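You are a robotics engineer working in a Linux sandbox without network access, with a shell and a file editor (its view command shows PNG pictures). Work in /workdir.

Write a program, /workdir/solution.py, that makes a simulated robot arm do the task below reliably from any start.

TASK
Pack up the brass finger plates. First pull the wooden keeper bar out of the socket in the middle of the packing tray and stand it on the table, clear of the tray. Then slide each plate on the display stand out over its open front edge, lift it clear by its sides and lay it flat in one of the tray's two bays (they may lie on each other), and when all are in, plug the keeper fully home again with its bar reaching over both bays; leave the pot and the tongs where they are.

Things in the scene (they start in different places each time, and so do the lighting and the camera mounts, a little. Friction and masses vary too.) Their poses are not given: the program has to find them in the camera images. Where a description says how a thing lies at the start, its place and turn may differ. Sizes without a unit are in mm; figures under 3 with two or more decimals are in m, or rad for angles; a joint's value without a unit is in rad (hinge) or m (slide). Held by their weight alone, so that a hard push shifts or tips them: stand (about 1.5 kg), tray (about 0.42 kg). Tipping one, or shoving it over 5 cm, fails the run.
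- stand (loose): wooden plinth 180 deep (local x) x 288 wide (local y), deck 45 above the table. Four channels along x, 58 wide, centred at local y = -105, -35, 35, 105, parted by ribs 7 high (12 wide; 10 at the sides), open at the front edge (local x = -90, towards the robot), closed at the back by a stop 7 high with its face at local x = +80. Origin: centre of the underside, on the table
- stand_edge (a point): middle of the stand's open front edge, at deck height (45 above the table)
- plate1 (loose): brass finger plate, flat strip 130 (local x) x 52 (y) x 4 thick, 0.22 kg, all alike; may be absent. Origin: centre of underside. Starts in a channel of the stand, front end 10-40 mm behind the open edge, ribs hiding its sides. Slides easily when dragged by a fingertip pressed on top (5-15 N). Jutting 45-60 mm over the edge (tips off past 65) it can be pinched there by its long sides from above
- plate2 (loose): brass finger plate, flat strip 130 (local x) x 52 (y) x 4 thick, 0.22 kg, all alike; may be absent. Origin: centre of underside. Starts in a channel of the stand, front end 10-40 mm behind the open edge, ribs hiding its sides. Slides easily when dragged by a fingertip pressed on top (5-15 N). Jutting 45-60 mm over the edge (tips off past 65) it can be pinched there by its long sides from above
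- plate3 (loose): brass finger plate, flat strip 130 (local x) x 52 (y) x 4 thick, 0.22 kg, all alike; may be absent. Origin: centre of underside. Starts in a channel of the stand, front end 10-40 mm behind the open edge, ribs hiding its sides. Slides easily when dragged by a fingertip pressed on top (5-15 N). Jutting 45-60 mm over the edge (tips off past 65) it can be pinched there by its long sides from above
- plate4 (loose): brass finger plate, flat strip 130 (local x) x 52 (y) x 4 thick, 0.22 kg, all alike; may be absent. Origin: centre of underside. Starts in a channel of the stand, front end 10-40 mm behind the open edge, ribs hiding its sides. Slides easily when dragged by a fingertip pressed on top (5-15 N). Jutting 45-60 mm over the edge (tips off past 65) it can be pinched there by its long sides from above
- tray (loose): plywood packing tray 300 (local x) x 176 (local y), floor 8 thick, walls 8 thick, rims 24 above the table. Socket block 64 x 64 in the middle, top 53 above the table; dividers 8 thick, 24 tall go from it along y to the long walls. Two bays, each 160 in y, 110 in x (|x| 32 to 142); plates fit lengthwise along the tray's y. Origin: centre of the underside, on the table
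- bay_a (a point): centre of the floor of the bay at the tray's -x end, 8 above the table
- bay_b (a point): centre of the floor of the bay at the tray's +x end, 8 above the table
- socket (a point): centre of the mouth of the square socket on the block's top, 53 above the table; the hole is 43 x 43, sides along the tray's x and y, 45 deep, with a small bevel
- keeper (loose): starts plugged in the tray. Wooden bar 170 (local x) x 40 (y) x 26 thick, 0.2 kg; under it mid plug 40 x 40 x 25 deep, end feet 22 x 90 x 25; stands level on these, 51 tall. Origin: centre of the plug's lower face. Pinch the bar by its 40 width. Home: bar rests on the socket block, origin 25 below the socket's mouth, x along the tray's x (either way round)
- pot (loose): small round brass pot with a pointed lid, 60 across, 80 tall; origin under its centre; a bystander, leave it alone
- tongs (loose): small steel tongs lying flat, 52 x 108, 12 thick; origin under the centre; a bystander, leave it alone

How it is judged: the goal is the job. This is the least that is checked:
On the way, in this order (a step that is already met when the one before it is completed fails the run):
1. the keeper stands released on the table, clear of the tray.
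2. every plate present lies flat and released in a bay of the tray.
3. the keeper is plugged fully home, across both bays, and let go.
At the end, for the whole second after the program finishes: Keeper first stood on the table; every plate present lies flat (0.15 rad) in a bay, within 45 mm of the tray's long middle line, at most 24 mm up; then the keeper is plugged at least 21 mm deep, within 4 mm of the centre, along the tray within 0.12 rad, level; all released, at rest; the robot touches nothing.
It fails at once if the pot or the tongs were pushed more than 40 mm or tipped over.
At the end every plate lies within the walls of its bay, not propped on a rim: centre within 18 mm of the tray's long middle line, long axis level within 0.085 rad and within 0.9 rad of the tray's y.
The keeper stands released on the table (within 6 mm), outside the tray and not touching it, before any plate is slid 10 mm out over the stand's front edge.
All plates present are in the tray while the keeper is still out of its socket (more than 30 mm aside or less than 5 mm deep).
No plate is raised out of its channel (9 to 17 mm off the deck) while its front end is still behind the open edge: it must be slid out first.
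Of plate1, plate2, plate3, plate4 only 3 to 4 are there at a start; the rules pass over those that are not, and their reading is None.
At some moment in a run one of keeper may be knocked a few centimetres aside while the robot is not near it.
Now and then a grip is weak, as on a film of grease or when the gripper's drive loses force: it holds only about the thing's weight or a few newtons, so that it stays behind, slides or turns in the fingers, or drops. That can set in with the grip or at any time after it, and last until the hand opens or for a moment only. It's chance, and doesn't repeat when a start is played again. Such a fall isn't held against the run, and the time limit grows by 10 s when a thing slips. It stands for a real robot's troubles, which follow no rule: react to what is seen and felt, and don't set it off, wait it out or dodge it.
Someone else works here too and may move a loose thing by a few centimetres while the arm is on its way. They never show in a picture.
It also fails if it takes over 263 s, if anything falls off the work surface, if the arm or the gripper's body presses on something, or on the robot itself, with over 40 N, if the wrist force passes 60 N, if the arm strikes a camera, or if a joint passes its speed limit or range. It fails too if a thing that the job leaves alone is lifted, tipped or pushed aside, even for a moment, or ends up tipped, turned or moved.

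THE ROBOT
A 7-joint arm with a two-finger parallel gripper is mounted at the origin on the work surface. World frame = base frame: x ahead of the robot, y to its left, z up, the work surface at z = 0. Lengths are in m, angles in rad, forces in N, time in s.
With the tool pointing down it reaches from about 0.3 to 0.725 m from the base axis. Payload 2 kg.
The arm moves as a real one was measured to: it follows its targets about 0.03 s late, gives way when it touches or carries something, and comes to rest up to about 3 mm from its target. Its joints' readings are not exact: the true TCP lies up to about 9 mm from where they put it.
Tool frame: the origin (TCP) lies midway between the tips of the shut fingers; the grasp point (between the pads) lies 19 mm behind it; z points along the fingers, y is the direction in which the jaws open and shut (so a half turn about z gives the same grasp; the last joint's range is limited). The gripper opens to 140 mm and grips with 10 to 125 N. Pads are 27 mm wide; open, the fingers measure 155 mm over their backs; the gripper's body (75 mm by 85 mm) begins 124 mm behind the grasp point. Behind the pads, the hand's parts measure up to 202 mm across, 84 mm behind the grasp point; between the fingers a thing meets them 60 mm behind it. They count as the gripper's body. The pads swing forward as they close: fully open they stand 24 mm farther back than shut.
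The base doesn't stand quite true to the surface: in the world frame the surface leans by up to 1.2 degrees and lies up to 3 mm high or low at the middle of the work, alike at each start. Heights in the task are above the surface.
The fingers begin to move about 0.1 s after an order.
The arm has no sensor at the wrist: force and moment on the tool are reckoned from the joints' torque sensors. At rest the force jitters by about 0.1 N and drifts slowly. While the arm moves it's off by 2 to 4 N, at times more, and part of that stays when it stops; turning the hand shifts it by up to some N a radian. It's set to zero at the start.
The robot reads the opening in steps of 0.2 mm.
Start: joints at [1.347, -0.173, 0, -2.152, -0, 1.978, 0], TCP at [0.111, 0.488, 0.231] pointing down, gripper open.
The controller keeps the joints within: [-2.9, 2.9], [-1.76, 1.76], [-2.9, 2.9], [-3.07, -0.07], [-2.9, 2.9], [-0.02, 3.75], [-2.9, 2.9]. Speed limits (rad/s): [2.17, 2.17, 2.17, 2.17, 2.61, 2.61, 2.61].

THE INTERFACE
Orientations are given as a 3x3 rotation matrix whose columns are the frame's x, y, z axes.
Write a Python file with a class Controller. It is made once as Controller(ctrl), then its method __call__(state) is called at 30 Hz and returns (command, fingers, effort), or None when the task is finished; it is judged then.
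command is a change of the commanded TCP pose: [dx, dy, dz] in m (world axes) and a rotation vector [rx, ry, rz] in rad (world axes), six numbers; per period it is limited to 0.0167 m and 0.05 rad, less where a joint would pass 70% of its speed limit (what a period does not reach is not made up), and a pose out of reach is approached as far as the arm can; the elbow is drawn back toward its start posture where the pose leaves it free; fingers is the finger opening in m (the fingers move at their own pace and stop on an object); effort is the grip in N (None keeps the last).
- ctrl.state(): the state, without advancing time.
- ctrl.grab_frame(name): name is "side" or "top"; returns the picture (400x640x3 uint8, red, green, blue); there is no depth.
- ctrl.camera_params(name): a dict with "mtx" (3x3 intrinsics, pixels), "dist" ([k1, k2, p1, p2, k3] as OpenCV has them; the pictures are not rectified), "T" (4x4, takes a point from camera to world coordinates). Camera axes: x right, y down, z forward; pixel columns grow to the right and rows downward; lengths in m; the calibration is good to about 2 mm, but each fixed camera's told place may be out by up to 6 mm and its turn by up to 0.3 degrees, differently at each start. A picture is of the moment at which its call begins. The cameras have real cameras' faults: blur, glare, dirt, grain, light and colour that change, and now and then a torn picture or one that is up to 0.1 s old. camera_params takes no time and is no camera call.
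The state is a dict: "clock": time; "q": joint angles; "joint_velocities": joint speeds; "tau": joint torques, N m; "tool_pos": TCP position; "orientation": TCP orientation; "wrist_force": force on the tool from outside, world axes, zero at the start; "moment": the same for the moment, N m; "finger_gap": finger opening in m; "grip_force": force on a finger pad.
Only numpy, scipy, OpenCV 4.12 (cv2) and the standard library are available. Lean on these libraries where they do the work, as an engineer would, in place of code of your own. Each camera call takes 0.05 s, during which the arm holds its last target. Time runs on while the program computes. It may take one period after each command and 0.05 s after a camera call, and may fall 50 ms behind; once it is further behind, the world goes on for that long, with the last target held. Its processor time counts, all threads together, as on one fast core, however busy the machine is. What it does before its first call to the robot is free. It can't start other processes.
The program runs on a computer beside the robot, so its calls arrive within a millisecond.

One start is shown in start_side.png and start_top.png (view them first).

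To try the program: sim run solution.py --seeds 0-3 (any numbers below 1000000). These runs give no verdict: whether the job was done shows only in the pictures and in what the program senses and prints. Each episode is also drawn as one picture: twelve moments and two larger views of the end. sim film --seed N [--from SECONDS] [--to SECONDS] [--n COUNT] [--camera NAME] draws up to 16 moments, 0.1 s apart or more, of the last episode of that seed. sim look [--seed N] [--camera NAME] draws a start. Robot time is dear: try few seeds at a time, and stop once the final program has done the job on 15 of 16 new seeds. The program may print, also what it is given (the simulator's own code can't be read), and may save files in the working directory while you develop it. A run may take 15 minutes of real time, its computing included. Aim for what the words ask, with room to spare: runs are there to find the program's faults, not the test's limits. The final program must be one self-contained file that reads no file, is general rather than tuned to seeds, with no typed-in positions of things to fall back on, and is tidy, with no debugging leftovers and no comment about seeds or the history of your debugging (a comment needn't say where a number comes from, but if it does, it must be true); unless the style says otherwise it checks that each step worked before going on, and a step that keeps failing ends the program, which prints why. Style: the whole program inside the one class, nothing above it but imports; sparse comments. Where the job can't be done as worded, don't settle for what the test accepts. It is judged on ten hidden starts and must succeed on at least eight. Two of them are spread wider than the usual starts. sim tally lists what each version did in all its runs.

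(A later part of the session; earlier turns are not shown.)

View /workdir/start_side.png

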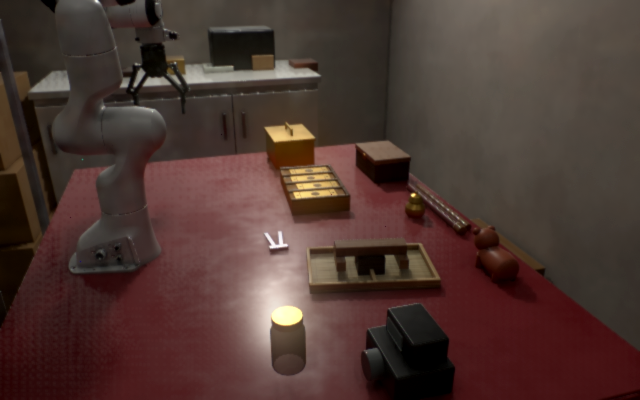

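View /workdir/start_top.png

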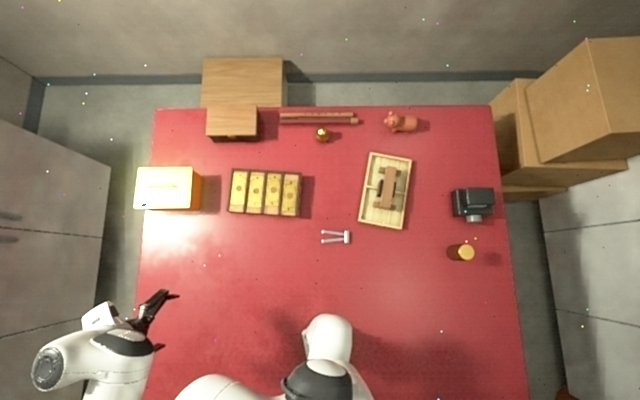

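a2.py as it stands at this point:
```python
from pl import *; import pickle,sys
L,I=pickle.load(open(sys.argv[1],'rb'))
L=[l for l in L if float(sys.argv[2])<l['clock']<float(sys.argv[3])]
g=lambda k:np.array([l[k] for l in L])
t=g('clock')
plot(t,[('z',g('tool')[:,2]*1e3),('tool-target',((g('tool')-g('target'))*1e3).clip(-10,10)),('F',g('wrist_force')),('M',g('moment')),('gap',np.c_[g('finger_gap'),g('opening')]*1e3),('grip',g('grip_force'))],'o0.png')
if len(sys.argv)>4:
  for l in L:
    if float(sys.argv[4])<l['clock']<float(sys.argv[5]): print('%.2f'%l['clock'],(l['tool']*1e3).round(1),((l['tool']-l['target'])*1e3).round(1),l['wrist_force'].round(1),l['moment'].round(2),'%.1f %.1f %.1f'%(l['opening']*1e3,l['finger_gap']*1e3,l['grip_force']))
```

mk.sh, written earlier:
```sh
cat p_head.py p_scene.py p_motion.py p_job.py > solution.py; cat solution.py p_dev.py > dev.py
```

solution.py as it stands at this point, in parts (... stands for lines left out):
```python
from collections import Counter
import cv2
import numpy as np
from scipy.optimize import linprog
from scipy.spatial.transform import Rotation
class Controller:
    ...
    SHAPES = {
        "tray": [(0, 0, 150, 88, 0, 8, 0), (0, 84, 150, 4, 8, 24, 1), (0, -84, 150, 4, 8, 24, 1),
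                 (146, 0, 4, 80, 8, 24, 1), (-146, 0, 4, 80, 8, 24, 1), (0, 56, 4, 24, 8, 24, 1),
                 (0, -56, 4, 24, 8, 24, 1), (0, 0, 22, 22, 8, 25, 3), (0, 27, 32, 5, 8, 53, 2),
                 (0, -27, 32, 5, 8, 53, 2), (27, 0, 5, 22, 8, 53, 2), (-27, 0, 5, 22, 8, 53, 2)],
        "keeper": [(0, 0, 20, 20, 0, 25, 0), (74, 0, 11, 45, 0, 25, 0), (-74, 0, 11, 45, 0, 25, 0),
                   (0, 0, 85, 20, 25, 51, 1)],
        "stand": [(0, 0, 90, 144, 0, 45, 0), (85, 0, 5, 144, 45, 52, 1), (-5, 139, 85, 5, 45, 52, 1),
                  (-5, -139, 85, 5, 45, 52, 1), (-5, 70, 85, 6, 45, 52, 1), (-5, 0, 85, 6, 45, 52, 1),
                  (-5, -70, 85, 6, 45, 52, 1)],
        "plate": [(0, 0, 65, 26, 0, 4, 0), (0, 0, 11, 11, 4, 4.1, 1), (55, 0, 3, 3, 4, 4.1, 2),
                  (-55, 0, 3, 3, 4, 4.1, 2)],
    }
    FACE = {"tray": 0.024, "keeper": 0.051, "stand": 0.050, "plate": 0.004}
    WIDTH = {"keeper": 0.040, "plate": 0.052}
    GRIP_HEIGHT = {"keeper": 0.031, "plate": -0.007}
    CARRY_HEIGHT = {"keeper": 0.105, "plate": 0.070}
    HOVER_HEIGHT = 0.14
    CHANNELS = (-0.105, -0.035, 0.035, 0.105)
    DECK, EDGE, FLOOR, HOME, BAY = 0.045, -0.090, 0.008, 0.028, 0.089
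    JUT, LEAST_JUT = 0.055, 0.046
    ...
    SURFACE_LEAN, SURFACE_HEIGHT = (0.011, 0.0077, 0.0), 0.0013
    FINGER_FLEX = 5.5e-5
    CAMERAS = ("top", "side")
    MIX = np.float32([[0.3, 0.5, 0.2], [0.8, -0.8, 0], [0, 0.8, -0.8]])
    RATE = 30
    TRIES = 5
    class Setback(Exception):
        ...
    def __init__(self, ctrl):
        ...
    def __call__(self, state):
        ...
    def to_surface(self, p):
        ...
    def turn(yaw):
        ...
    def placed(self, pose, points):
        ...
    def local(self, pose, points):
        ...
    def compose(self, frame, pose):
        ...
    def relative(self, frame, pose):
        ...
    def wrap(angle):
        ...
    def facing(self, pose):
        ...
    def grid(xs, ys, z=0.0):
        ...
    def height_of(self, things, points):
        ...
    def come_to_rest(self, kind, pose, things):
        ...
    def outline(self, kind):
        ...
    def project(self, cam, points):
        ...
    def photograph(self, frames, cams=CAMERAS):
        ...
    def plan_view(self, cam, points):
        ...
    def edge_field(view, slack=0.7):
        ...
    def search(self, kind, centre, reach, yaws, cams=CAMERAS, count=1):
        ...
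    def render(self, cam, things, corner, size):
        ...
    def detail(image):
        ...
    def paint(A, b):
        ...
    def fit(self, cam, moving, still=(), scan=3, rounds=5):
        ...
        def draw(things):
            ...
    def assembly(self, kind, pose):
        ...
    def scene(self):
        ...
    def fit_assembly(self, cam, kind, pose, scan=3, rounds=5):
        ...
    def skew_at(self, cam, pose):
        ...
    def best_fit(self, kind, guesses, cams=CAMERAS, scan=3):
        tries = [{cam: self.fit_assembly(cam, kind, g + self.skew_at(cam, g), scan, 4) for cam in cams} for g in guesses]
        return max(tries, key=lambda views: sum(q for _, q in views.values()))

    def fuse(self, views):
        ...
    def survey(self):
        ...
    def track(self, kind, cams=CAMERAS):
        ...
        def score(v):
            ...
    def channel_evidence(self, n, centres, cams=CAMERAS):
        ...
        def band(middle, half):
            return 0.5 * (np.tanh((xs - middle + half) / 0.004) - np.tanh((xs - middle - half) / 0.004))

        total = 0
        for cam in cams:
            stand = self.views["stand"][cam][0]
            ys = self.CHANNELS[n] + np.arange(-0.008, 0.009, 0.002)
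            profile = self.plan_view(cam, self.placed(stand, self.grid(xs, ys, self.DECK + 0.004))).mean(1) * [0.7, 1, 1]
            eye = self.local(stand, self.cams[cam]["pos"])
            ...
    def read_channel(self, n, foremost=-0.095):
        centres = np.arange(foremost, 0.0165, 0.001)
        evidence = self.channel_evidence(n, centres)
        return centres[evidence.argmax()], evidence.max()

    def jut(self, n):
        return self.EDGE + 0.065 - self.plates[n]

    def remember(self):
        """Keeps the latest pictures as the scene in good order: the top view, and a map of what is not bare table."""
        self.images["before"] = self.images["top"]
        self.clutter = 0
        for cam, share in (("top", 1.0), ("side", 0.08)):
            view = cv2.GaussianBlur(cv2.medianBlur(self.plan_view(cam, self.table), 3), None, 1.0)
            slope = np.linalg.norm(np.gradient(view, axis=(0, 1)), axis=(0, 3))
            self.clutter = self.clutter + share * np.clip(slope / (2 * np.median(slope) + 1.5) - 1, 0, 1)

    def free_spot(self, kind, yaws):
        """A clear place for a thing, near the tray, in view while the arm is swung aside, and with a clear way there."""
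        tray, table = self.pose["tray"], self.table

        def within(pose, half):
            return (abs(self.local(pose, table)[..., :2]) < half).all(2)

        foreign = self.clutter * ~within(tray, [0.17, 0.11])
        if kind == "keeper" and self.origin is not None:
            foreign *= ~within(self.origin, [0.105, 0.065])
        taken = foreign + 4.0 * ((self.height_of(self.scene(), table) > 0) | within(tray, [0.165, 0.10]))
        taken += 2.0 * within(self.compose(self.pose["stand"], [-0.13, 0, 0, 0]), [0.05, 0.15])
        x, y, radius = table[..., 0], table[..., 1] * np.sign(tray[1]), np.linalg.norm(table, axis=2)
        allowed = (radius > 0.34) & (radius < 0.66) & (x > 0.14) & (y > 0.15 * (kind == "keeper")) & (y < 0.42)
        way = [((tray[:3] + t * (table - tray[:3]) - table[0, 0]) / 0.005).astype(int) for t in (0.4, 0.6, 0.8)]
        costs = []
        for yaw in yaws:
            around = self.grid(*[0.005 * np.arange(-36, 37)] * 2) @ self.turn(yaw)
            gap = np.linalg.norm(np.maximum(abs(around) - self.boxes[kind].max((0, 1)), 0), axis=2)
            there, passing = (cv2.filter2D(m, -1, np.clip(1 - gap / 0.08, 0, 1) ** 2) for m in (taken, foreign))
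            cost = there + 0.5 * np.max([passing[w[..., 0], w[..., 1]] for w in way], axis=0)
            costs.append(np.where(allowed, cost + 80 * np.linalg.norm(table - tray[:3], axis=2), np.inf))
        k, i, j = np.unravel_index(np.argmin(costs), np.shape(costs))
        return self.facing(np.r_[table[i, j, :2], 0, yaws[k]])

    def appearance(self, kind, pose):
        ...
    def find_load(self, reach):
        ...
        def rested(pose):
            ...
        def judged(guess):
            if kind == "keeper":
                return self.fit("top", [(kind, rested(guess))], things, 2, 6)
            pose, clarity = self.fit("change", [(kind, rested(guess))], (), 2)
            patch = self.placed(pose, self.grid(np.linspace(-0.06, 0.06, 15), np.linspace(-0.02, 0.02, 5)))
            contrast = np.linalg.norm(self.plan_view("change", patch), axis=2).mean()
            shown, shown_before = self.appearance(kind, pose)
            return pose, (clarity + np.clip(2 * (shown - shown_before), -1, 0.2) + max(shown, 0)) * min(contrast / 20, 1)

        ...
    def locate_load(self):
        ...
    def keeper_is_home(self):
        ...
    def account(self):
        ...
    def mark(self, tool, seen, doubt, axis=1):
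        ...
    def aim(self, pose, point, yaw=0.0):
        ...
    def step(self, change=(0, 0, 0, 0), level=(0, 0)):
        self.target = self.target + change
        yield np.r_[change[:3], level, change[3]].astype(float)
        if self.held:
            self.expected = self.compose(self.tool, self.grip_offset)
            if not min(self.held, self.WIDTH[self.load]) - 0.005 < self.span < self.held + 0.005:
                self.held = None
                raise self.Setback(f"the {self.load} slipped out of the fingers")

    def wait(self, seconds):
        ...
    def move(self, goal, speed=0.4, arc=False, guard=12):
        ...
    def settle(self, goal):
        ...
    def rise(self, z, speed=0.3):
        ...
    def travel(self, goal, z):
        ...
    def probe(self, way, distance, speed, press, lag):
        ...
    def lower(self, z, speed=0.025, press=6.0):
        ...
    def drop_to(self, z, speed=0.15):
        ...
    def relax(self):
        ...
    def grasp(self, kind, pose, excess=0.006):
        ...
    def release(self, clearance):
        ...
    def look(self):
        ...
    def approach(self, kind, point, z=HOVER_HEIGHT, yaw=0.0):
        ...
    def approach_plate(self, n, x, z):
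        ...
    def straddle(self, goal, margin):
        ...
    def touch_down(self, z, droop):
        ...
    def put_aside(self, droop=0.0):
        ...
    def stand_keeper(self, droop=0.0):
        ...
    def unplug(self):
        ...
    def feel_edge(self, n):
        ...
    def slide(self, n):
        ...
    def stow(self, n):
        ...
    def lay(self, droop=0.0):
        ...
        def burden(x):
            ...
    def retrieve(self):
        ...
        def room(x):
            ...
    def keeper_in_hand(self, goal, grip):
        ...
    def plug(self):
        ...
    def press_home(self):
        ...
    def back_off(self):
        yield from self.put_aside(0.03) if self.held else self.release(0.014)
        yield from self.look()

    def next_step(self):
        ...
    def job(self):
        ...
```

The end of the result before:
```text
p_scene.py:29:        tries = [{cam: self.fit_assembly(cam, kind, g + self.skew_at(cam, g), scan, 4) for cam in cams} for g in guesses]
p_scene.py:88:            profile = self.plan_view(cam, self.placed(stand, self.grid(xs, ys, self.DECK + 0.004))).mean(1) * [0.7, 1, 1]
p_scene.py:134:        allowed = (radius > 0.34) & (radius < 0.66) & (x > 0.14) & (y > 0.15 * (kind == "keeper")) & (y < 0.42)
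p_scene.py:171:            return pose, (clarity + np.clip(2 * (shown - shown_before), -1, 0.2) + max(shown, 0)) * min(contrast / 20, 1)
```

```bash
cd /workdir && python3 - <<'E'
def rep(p,a,b):
    s=open(p).read(); assert a in s,(p,a); open(p,'w').write(s.replace(a,b))
p='p_scene.py'
rep(p,"""        tries = [{cam: self.fit_assembly(cam, kind, g + self.skew_at(cam, g), scan, 4) for cam in cams} for g in guesses]
        return max(tries,""","""        fits = [{cam: self.fit_assembly(cam, kind, g + self.skew_at(cam, g), scan, 4) for cam in cams} for g in guesses]
        return max(fits,""")
rep(p,"""            profile = self.plan_view(cam, self.placed(stand, self.grid(xs, ys, self.DECK + 0.004))).mean(1) * [0.7, 1, 1]
""","""            strip = self.placed(stand, self.grid(xs, ys, self.DECK + 0.004))
            profile = self.plan_view(cam, strip).mean(1) * [0.7, 1, 1]
""")
rep(p,"""        allowed = (radius > 0.34) & (radius < 0.66) & (x > 0.14) & (y > 0.15 * (kind == "keeper")) & (y < 0.42)""","""        allowed = (radius > 0.34) & (radius < 0.66) & (x > 0.14) & (y > 0.15 * (kind == "keeper")) & (y < 0.42)""")
rep(p,"""            return pose, (clarity + np.clip(2 * (shown - shown_before), -1, 0.2) + max(shown, 0)) * min(contrast / 20, 1)
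""","""            novelty = np.clip(2 * (shown - shown_before), -1, 0.2)
            return pose, (clarity + novelty + max(shown, 0)) * min(contrast / 20, 1)
""")
E
sh mk.sh; awk 'length>120{print FILENAME": "FNR": "$0}' solution.py
(cat dev.py; echo "SALT=1; PLAN=[('keeper',2,(2.3,3.3)),('plate',9,(3.6,5.0))]"; cat p_fault.py) > fault.py; sim run fault.py --seeds 17
```

```text
solution.py: 422:         """A clear place for a thing, near the tray, in view while the arm is swung aside, and with a clear way there."""
seed 17: ran (180.83 s, 15.97 s of it while the program computed)
  peaks (forces smoothed over 0.04 s; joint_speed as a share of its limit): {'wrist_N': 41.79, 'joint_speed': 0.49}; upsets: ['keeper knocked at 32.5 s']
  printed:
    {('keeper', 2): 3.1237240582614367, ('plate', 9): 4.469041105731591}
    0.0 survey {'tray': array([ 0.5363, -0.2508,  0.    ,  0.0551]), 'stand': array([ 0.562 ,  0.2472,  0.    , -0.0527])} {0: (-10, 1.86), 1: (12, 1.8), 2: (2, 1.9), 3: (6, 0.48)}
    11 s, pulling the keeper: the grip is weak
    15.8 look {'tray': [537, -238, 58, 0.42, 0.33], 'stand': [562, 247, -52, 0.65, 0.53]} laid None  {}
    34.9   mark -11.8 predicted 0.0
    34.9 look {'tray': [537, -231, 59, 0.51, 0.51], 'stand': [562, 247, -53, 0.66, 0.54], 'keeper': [218, -256, -1514, 0.56, 0.44]} laid None  {}
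    42.4   mark 9.5 predicted 1.2
    54.3   {2: (-79, 1.57)}
    72.0 look {'tray': [538, -232, 59, 0.5, 0.51], 'stand': [562, 246, -52, 0.66, 0.56], 'keeper': [218, -256, -1514, 0.55, 0.46]} laid [ -85.   -1.    8. 1568.]  {}
    84.0   {0: (-79, 1.55)}
    102.3 look {'tray': [538, -232, 58, 0.51, 0.52], 'stand': [562, 246, -51, 0.67, 0.6], 'keeper': [218, -256, -1515, 0.56, 0.45]} laid [  92.    5.    8. 1569.]  {3: -22}
    114.8   {1: (-79, 1.46)}
    132.0   find plate 0.08 [ 0.4514 -0.2513  0.0121 -1.473 ] 0.09 exp [ 0.4488 -0.2371  0.012   1.6295]
    132.0 look {'tray': [538, -232, 59, 0.54, 0.54], 'stand': [562, 246, -51, 0.69, 0.64], 'keeper': [218, -256, -1515, 0.56, 0.45]} laid [ -89.    0.   12. 1570.]  {}
    140.8   {}
    151.5 INJECTED DROP keeper [ 0.5205 -0.2447  0.1024 -0.0527]
    152 s, plugging the keeper: the keeper slipped out of the fingers
    155.9   find keeper 0.2 [ 0.5489 -0.2353  0.0487  0.0382] 0.25 exp [ 0.5257 -0.2487  0.0713  0.0189]
    155.9 look {'tray': [538, -232, 59, 0.43, 0.41], 'stand': [562, 245, -51, 0.69, 0.63]} laid [ -89.    0.   12. 1570.] (array([ 0.5489, -0.2353,  0.0483,  0.0382]), array([ 0.3884, -0.    ])) {}
    173 s, picking up the keeper: the hand met something on its way
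    174 s, backing off: the hand met something on its way
    175 s, backing off: the hand met something on its way
    176 s, backing off: the hand met something on its way
    176 s, backing off: the hand met something on its way
    177 s, backing off: the hand met something on its way
    178 s, backing off: the hand met something on its way
    178 s, backing off: the hand met something on its way
    179 s, backing off: the hand met something on its way
    179 s, backing off: the hand met something on its way
    Stopped: backing off keeps failing.
    /workdir/d/r17992375403.pkl weak at [60.0, 151.6]
seed 17 drawn, picture: /workdir/pics/film_57_17.png
1 run
```

```bash
cd /workdir && python3 a2.py d/r17992375403.pkl 156 181; sim film --seed 17 --from 152 --to 180 --n 16 --camera side
```

View /workdir/o0.png

```text
picture: /workdir/pics/part_1_17.png
```

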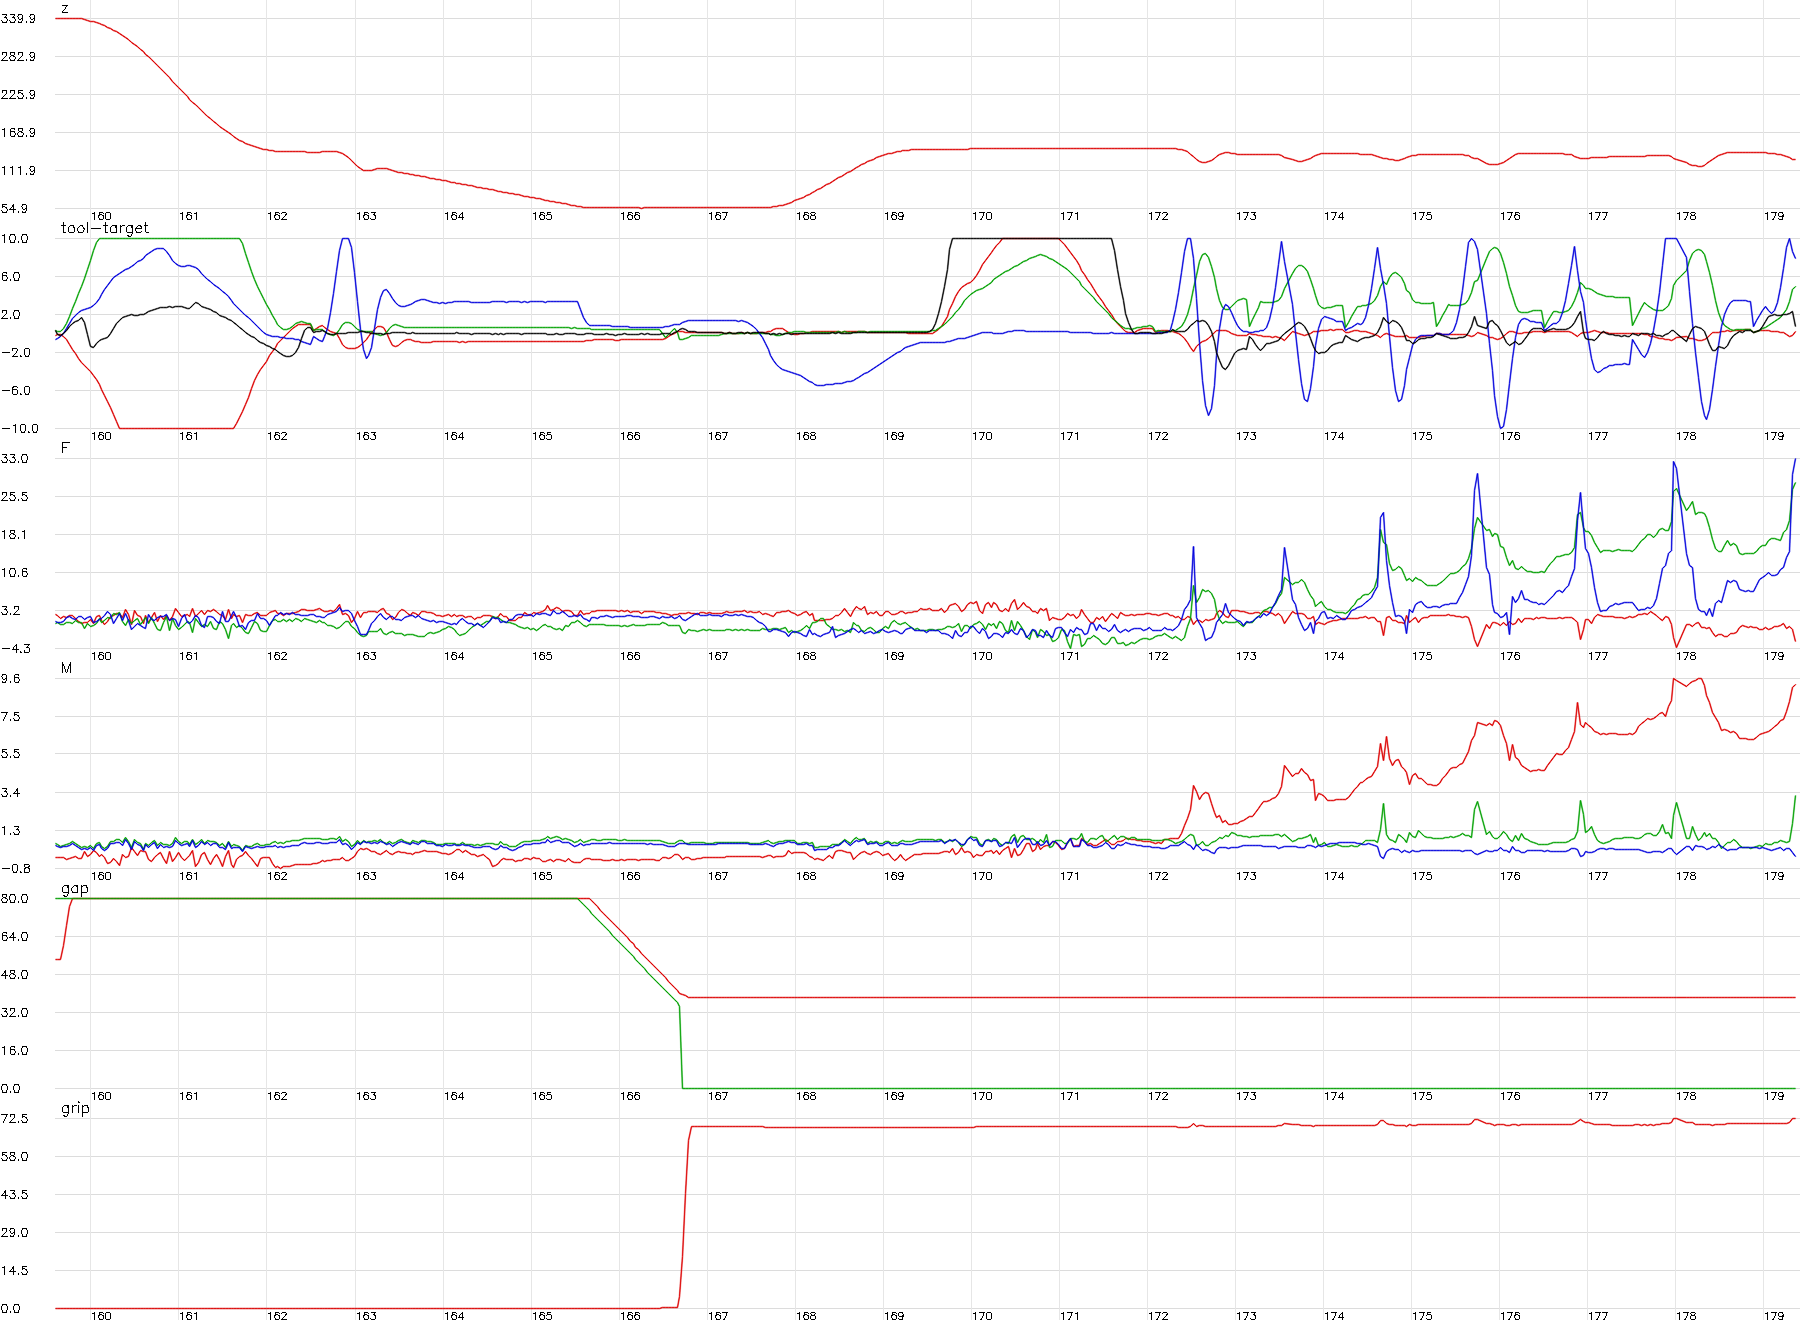

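View /workdir/pics/part_1_17.png

```bash
cd /workdir && cat e3.py; python3 -c "
import pickle
l,s=pickle.load(open('d/r17992375403.pkl','rb'))
for x in l:
    if 171.9<x['clock']<172.0 or x is l[-1]: print(x['tool'])
print([round(x['t']) for x in s])
"
```

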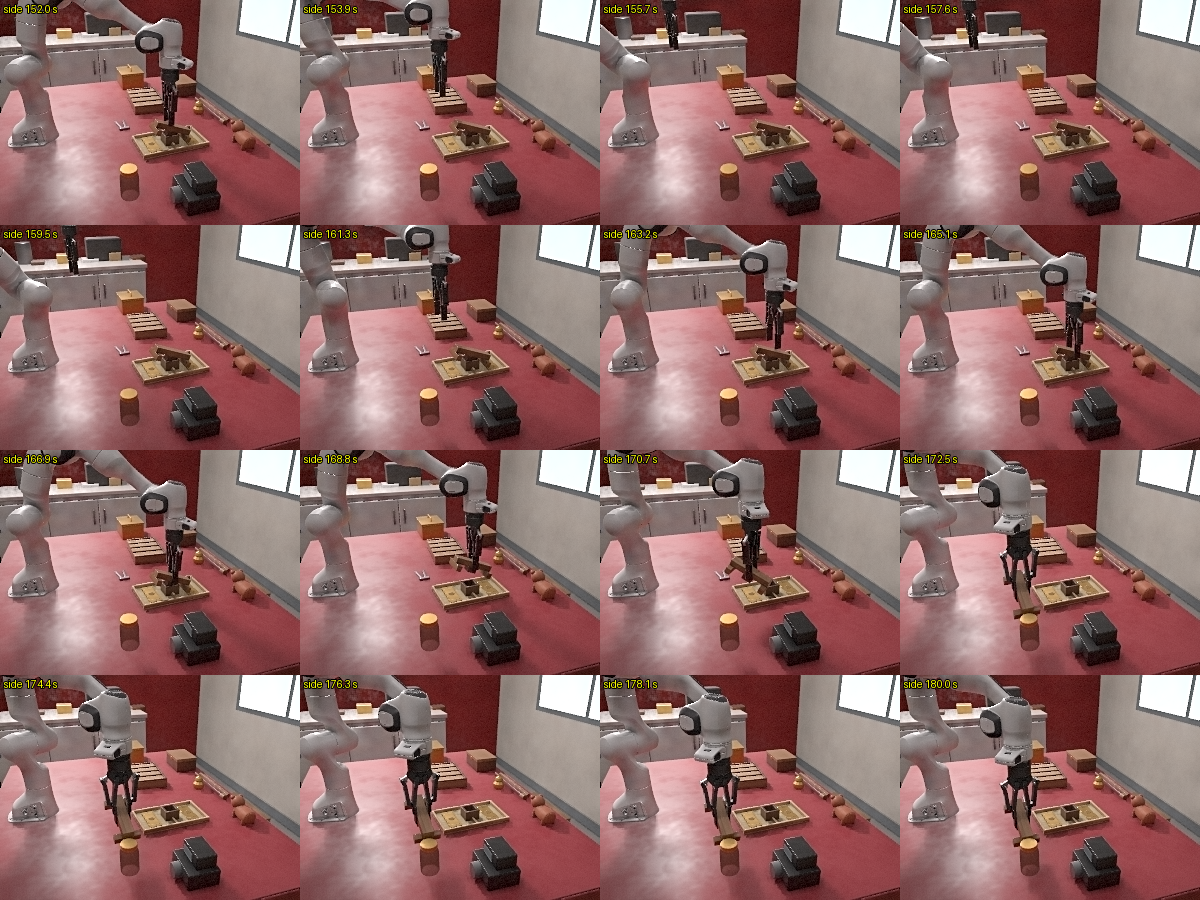

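```text
from h import *; from solution import Controller
from multiprocessing import Pool
np.set_printoptions(precision=3,suppress=True,linewidth=200)
D=load()
def f(i):
    d=D[i]; c=Controller(Fake(d)); ok=c.survey(); tr=c.pose['tray']; sp=c.free_spot('keeper',[tr[3]+np.pi/2])
    c.pose['keeper']=sp; s2=c.free_spot('plate',tr[3]+np.arange(4)*np.pi/4)
    print(i,ok,np.array(list(c.evidence.values())),[(v*1e3).round()[[0,1,3]] for v in c.skew.values()],np.array([q for v in c.views.values() for _,q in v.values()]),sp)
    im=d['top'][0].copy()
    for p,(a,b) in ((sp,(.085,.045)),(s2,(.065,.026))):
        cv2.polylines(im,[c.project('top',c.placed(p,[[a,b,0],[a,-b,0],[-a,-b,0],[-a,b,0]])).astype(np.int32)],True,(0,255,255))
    return im[110:340,150:500]
ims=Pool(4).map(f,range(24))
cv2.imwrite('o0.png',np.vstack([np.hstack(ims[i*4:i*4+4]) for i in range(6)])[...,::-1])
[ 0.29493108 -0.42918457  0.14383785 -1.51142   ]
[ 0.29502663 -0.42910641  0.14383897 -1.51143738]
[ 0.29510018 -0.42906102  0.14383189 -1.51138484]
[ 0.2947539  -0.42494119  0.12752118 -1.51079581]
[0, 8, 16, 20, 35, 38, 45, 54, 57, 65, 72, 75, 84, 87, 95, 102, 106, 115, 117, 125, 132, 135, 141, 145, 156]
```

```bash
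cd /workdir && cat h.py; cat > e11.py <<'E'
from h import *; from solution import Controller
import pickle,sys
l,s=pickle.load(open(sys.argv[1],'rb'))
d=[x for x in s if 'top' in x and x['t']<142][-1]
c=Controller(Fake(d)); vars(c).update(d['mem']); c.photograph(1); c.remember()
c.pose.pop('keeper',0); c.origin=c.pose['tray']
sp=c.free_spot('keeper',[c.pose['tray'][3]+np.pi/2]); print(sp,c.cams['top']['pos'])
v=cv2.transform(c.plan_view('top',c.table),np.linalg.inv(c.MIX)).clip(0,255).astype(np.uint8)
m=np.dstack([(c.clutter*230).clip(0,255).astype(np.uint8)]*3)
out=[]
for im in (v,m):
    im=cv2.resize(im,None,fx=4,fy=4)
    a,b=.085,.045
    P=(c.placed(sp,[[a,b,0],[a,-b,0],[-a,-b,0],[-a,b,0]])-c.table[0,0])/0.005*4
    cv2.polylines(im,[P[:,[1,0]].astype(np.int32)],True,(0,255,255)); out.append(im[::-1,::-1])
cv2.imwrite('o0.png',np.hstack(out)[...,::-1])
E
python3 e11.py d/r17992375403.pkl
```

View /workdir/o0.png

```text
from v import *
import time, importlib, sys
class Fake:
    def __init__(s,d): s.d=d; s.k={'top':0,'side':0}
    def camera_params(s,n): return s.d[n+'p']
    def grab_frame(s,n): s.k[n]+=1; return s.d[n][(s.k[n]-1)%len(s.d[n])]
def overlay(c,img,cam,things,size=110,z=4,centre=None):
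    u=c.project(cam,(things[0][1][:3] if centre is None else centre)+[0,0,0.03]).astype(int)-[size//2,size*4//10]
    im=cv2.resize(img[u[1]:u[1]+size*8//10,u[0]:u[0]+size],None,fx=z,fy=z,interpolation=cv2.INTER_CUBIC)
    for k,p in things:
        P=c.placed(p,c.edges[k][0]); P=P[~c.hidden(cam,P,things)&(c.edges[k][2]|(cam=='side'))]
        for q in (c.project(cam,P)-u+0.5)*z-0.5: cv2.circle(im,tuple(np.rint(q).astype(int).tolist()),1,(0,255,255),-1)
    return im
def overlay(c,img,cam,things,size=110,z=4,centre=None):
    u=c.project(cam,(things[0][1][:3] if centre is None else centre)+[0,0,0.03]).astype(int)-[size//2,size*4//10]
    u=np.clip(u,0,[640-size,400-size])
    im=cv2.resize(img[u[1]:u[1]+size*8//10,u[0]:u[0]+size],None,fx=z,fy=z,interpolation=cv2.INTER_CUBIC)
    for k,p in things:
        for b in c.boxes[k]:
            q=np.array([[b[i,0],b[j,1],b[1,2]] for i,j in ((0,0),(0,1),(1,1),(1,0))])
            q=(c.project(cam,c.placed(p,q))-u+0.5)*z-0.5
            cv2.polylines(im,[np.rint(q*16).astype(np.int32)],True,(0,255,255),1,cv2.LINE_AA,4)
    return im
[ 0.29       -0.42        0.         -1.51140473] [0.2934224  0.01756125 1.18931595]
```

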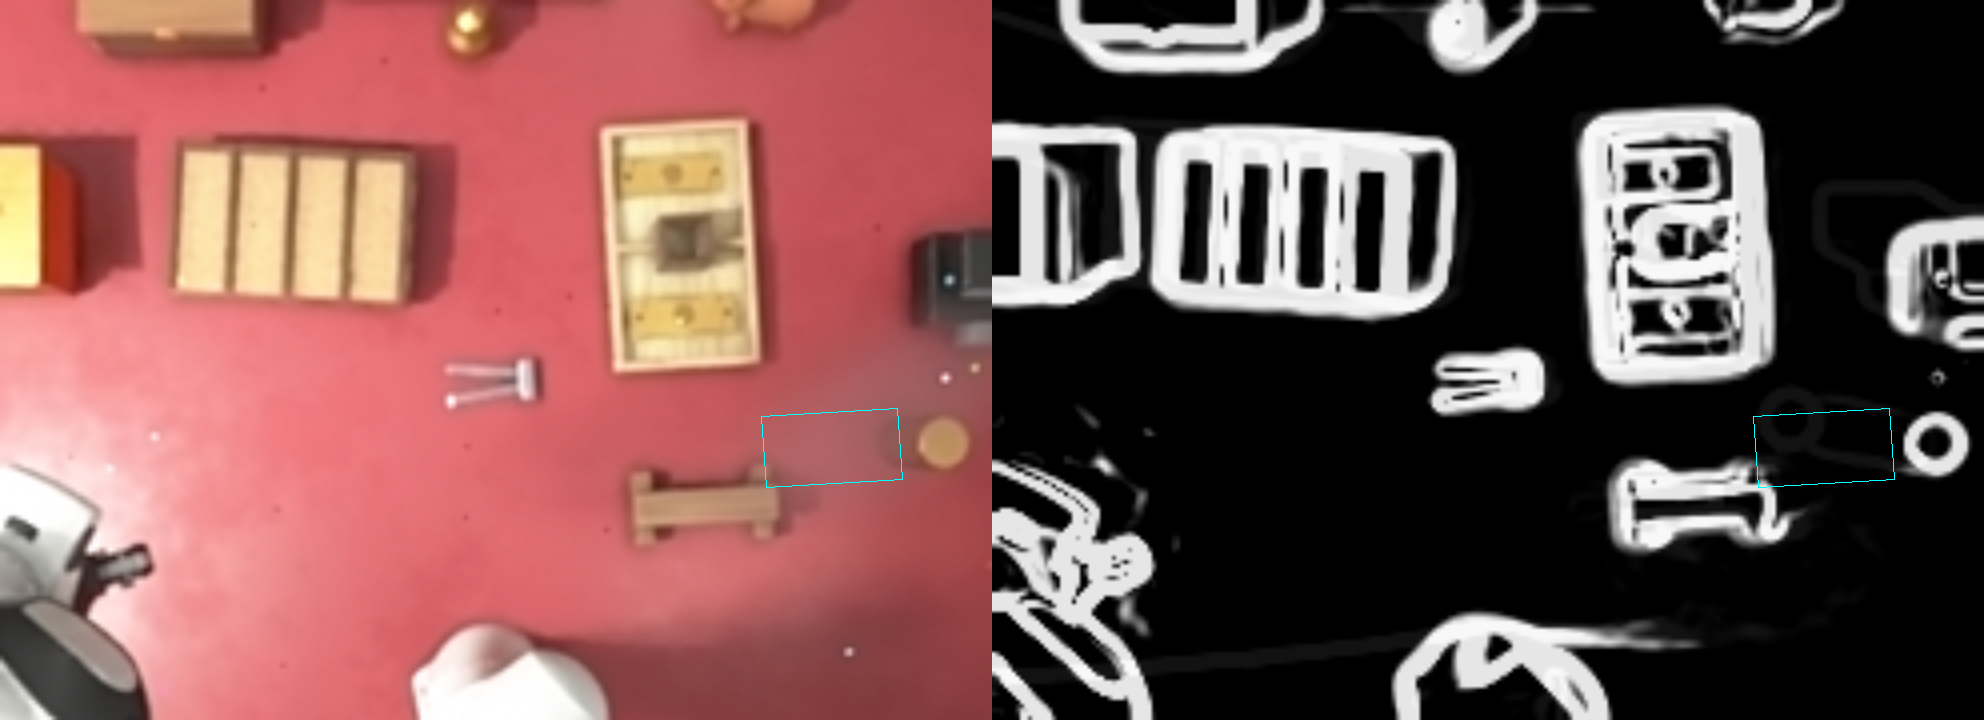

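```bash
cd /workdir && python3 - <<'E'
def rep(p,a,b):
    s=open(p).read(); assert a in s,(p,a); open(p,'w').write(s.replace(a,b))
p='p_scene.py'
s=open(p).read()
i=s.index("    def remember(self):"); j=s.index("        x, y, radius = table")
s=s[:i]+'''    def within(self, pose, half):
        return (abs(self.local(pose, self.table)[..., :2]) < half).all(2)

    def remember(self):
        """Keeps the latest pictures as the scene in good order: the top view, and a map of what is not bare table."""
        def edges(cam, z):
            view = cv2.GaussianBlur(cv2.medianBlur(self.plan_view(cam, self.table + [0, 0, z]), 3), None, 1.0)
            slope = np.linalg.norm(np.gradient(view, axis=(0, 1)), axis=(0, 3))
            return np.clip(slope / (2 * np.median(slope) + 1.5) - 1, 0, 1)

        self.images["before"] = self.images["top"]
        tall = np.max([edges("top", z) * edges("side", z) for z in (0.07, 0.09, 0.11)], axis=0)
        self.clutter = edges("top", 0) + 0.08 * edges("side", 0) + 1.5 * tall
        if "keeper" in self.pose:
            self.clutter *= ~self.within(self.pose["keeper"], [0.115, 0.07])

    def free_spot(self, kind, yaws):
        """A clear place for a thing: near the tray, in the cameras' view, and with a clear way there."""
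        tray, table = self.pose["tray"], self.table
        foreign = self.clutter * ~self.within(tray, [0.17, 0.11])
        taken = foreign + 4.0 * ((self.height_of(self.scene(), table) > 0) | self.within(tray, [0.165, 0.10]))
        taken += 2.0 * self.within(self.compose(self.pose["stand"], [-0.13, 0, 0, 0]), [0.05, 0.15])
'''+s[j:]
open(p,'w').write(s)
rep('p_job.py','''        yield from self.put_aside(0.03) if self.held else self.release(0.014)
''','''        if self.held:
            self.clutter += self.within(self.expected, [0.09, 0.05])
            yield from self.rise(self.tool[2] + 0.03, 0.07)
            yield from self.put_aside(0.03)
        else:
            yield from self.release(0.014)
''')
E
export OMP_NUM_THREADS=1 OPENBLAS_NUM_THREADS=1; cp solution.py prev.py; sh mk.sh; python3 e11.py d/r17992375403.pkl; cp o0.png o2.png; python3 e3.py | sort -n | cut -c1-200
```

View /workdir/o2.png

View /workdir/o0.png

```text
[ 0.255      -0.225       0.         -1.51140473] [0.2934224  0.01756125 1.18931595]
0 True [1.213 1.711 0.639 1.732] [array([  6., -23.,  -9.]), array([  6., -17.,  -6.])] [0.518 0.521 0.695 0.604] [0.23  0.4   0.    1.526]
1 True [2.058 2.363 2.071 2.496] [array([-7., -1., -7.]), array([-7.,  0.,  0.])] [0.494 0.454 0.578 0.509] [ 0.28  -0.225  0.    -1.386]
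2 True [2.529 2.41  0.89  2.808] [array([-1.,  9.,  4.]), array([-0., 15.,  7.])] [0.565 0.464 0.684 0.344] [ 0.15  -0.375  0.    -1.796]
3 True [2.217 2.09  2.613 2.284] [array([ -4., -15.,   2.]), array([-1.,  1.,  4.])] [0.485 0.453 0.554 0.539] [0.15  0.335 0.    1.67 ]
4 True [2.732 2.872 2.888 3.302] [array([ 2., -2., -1.]), array([-0.,  7.,  4.])] [0.439 0.393 0.601 0.485] [ 0.145 -0.31   0.    -1.738]
5 True [1.904 0.433 2.2   1.979] [array([ 2., 16.,  3.]), array([ 5.,  7., 11.])] [0.475 0.505 0.709 0.312] [0.265 0.35  0.    1.34 ]
6 True [1.843 1.905 0.504 1.727] [array([ 8., 10.,  5.]), array([ 4., 12.,  2.])] [0.487 0.52  0.58  0.537] [0.185 0.405 0.    1.801]
7 True [2.173 2.425 2.124 2.072] [array([-4.,  9.,  7.]), array([-2.,  9., -4.])] [0.519 0.529 0.642 0.54 ] [0.265 0.305 0.    1.732]
8 True [1.693 1.863 2.06  0.246] [array([ -2., -11.,  -2.]), array([-1., -3.,  4.])] [0.508 0.469 0.644 0.498] [0.2   0.35  0.    1.363]
9 True [1.726 1.92  0.83  1.244] [array([-12.,   1.,   2.]), array([-10.,  11.,   4.])] [0.532 0.454 0.584 0.453] [ 0.25  -0.24   0.    -1.478]
10 True [2.769 2.847 2.683 2.964] [array([ 2., 12., -4.]), array([ 1., 25.,  0.])] [0.534 0.49  0.713 0.524] [ 0.27  -0.235  0.    -1.658]
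11 True [1.887 1.587 1.673 1.393] [array([10.,  8., -6.]), array([12., 22., -4.])] [0.555 0.446 0.513 0.359] [ 0.145 -0.42   0.    -1.753]
12 True [2.059 2.209 2.086 1.879] [array([-12.,   4.,   4.]), array([-5.,  6.,  8.])] [0.487 0.496 0.658 0.599] [0.145 0.415 0.    1.378]
13 True [2.541 2.61  2.39  2.679] [array([ -7.,   0., -11.]), array([-6.,  3., -1.])] [0.45  0.56  0.603 0.573] [0.29  0.375 0.    1.321]
14 True [2.106 2.302 1.95  0.418] [array([ -2., -12.,   3.]), array([-2., -6.,  8.])] [0.523 0.482 0.696 0.472] [0.245 0.34  0.    1.682]
15 True [2.38  2.443 2.611 2.419] [array([-1., -7., -7.]), array([-1., -3., -3.])] [0.475 0.467 0.665 0.575] [0.235 0.41  0.    1.605]
16 True [2.374 0.485 2.423 2.204] [array([ 5.,  8., 11.]), array([6., 9., 8.])] [0.501 0.511 0.657 0.428] [0.23  0.365 0.    1.745]
17 True [1.906 1.77  1.916 0.441] [array([ 4., -4.,  0.]), array([ 3., -5.,  4.])] [0.528 0.51  0.654 0.544] [ 0.25  -0.235  0.    -1.516]
18 True [1.955 1.883 1.919 1.965] [array([ 2.,  8., -4.]), array([ 8., 27., -8.])] [0.542 0.517 0.56  0.331] [ 0.255 -0.225  0.    -1.653]
19 True [2.522 2.619 2.472 2.267] [array([-2.,  3., 11.]), array([-1.,  1.,  4.])] [0.487 0.54  0.671 0.552] [0.18  0.345 0.    1.59 ]
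20 True [0.364 2.483 2.664 2.696] [array([-4., -8., 17.]), array([-1.,  2.,  8.])] [0.464 0.552 0.65  0.565] [0.145 0.41  0.    1.339]
21 True [2.035 0.585 2.574 2.356] [array([-12., -11.,  -7.]), array([ -9., -14.,  -9.])] [0.483 0.343 0.656 0.558] [ 0.275 -0.285  0.    -1.365]
22 True [2.034 2.136 2.027 2.248] [array([-0., 10.,  3.]), array([ 4., 10.,  3.])] [0.53  0.484 0.693 0.554] [0.345 0.37  0.    1.548]
23 True [1.871 2.178 0.532 2.093] [array([-8.,  2.,  3.]), array([-11.,   1.,   6.])] [0.512 0.509 0.691 0.549] [ 0.255 -0.25   0.    -1.481]
```

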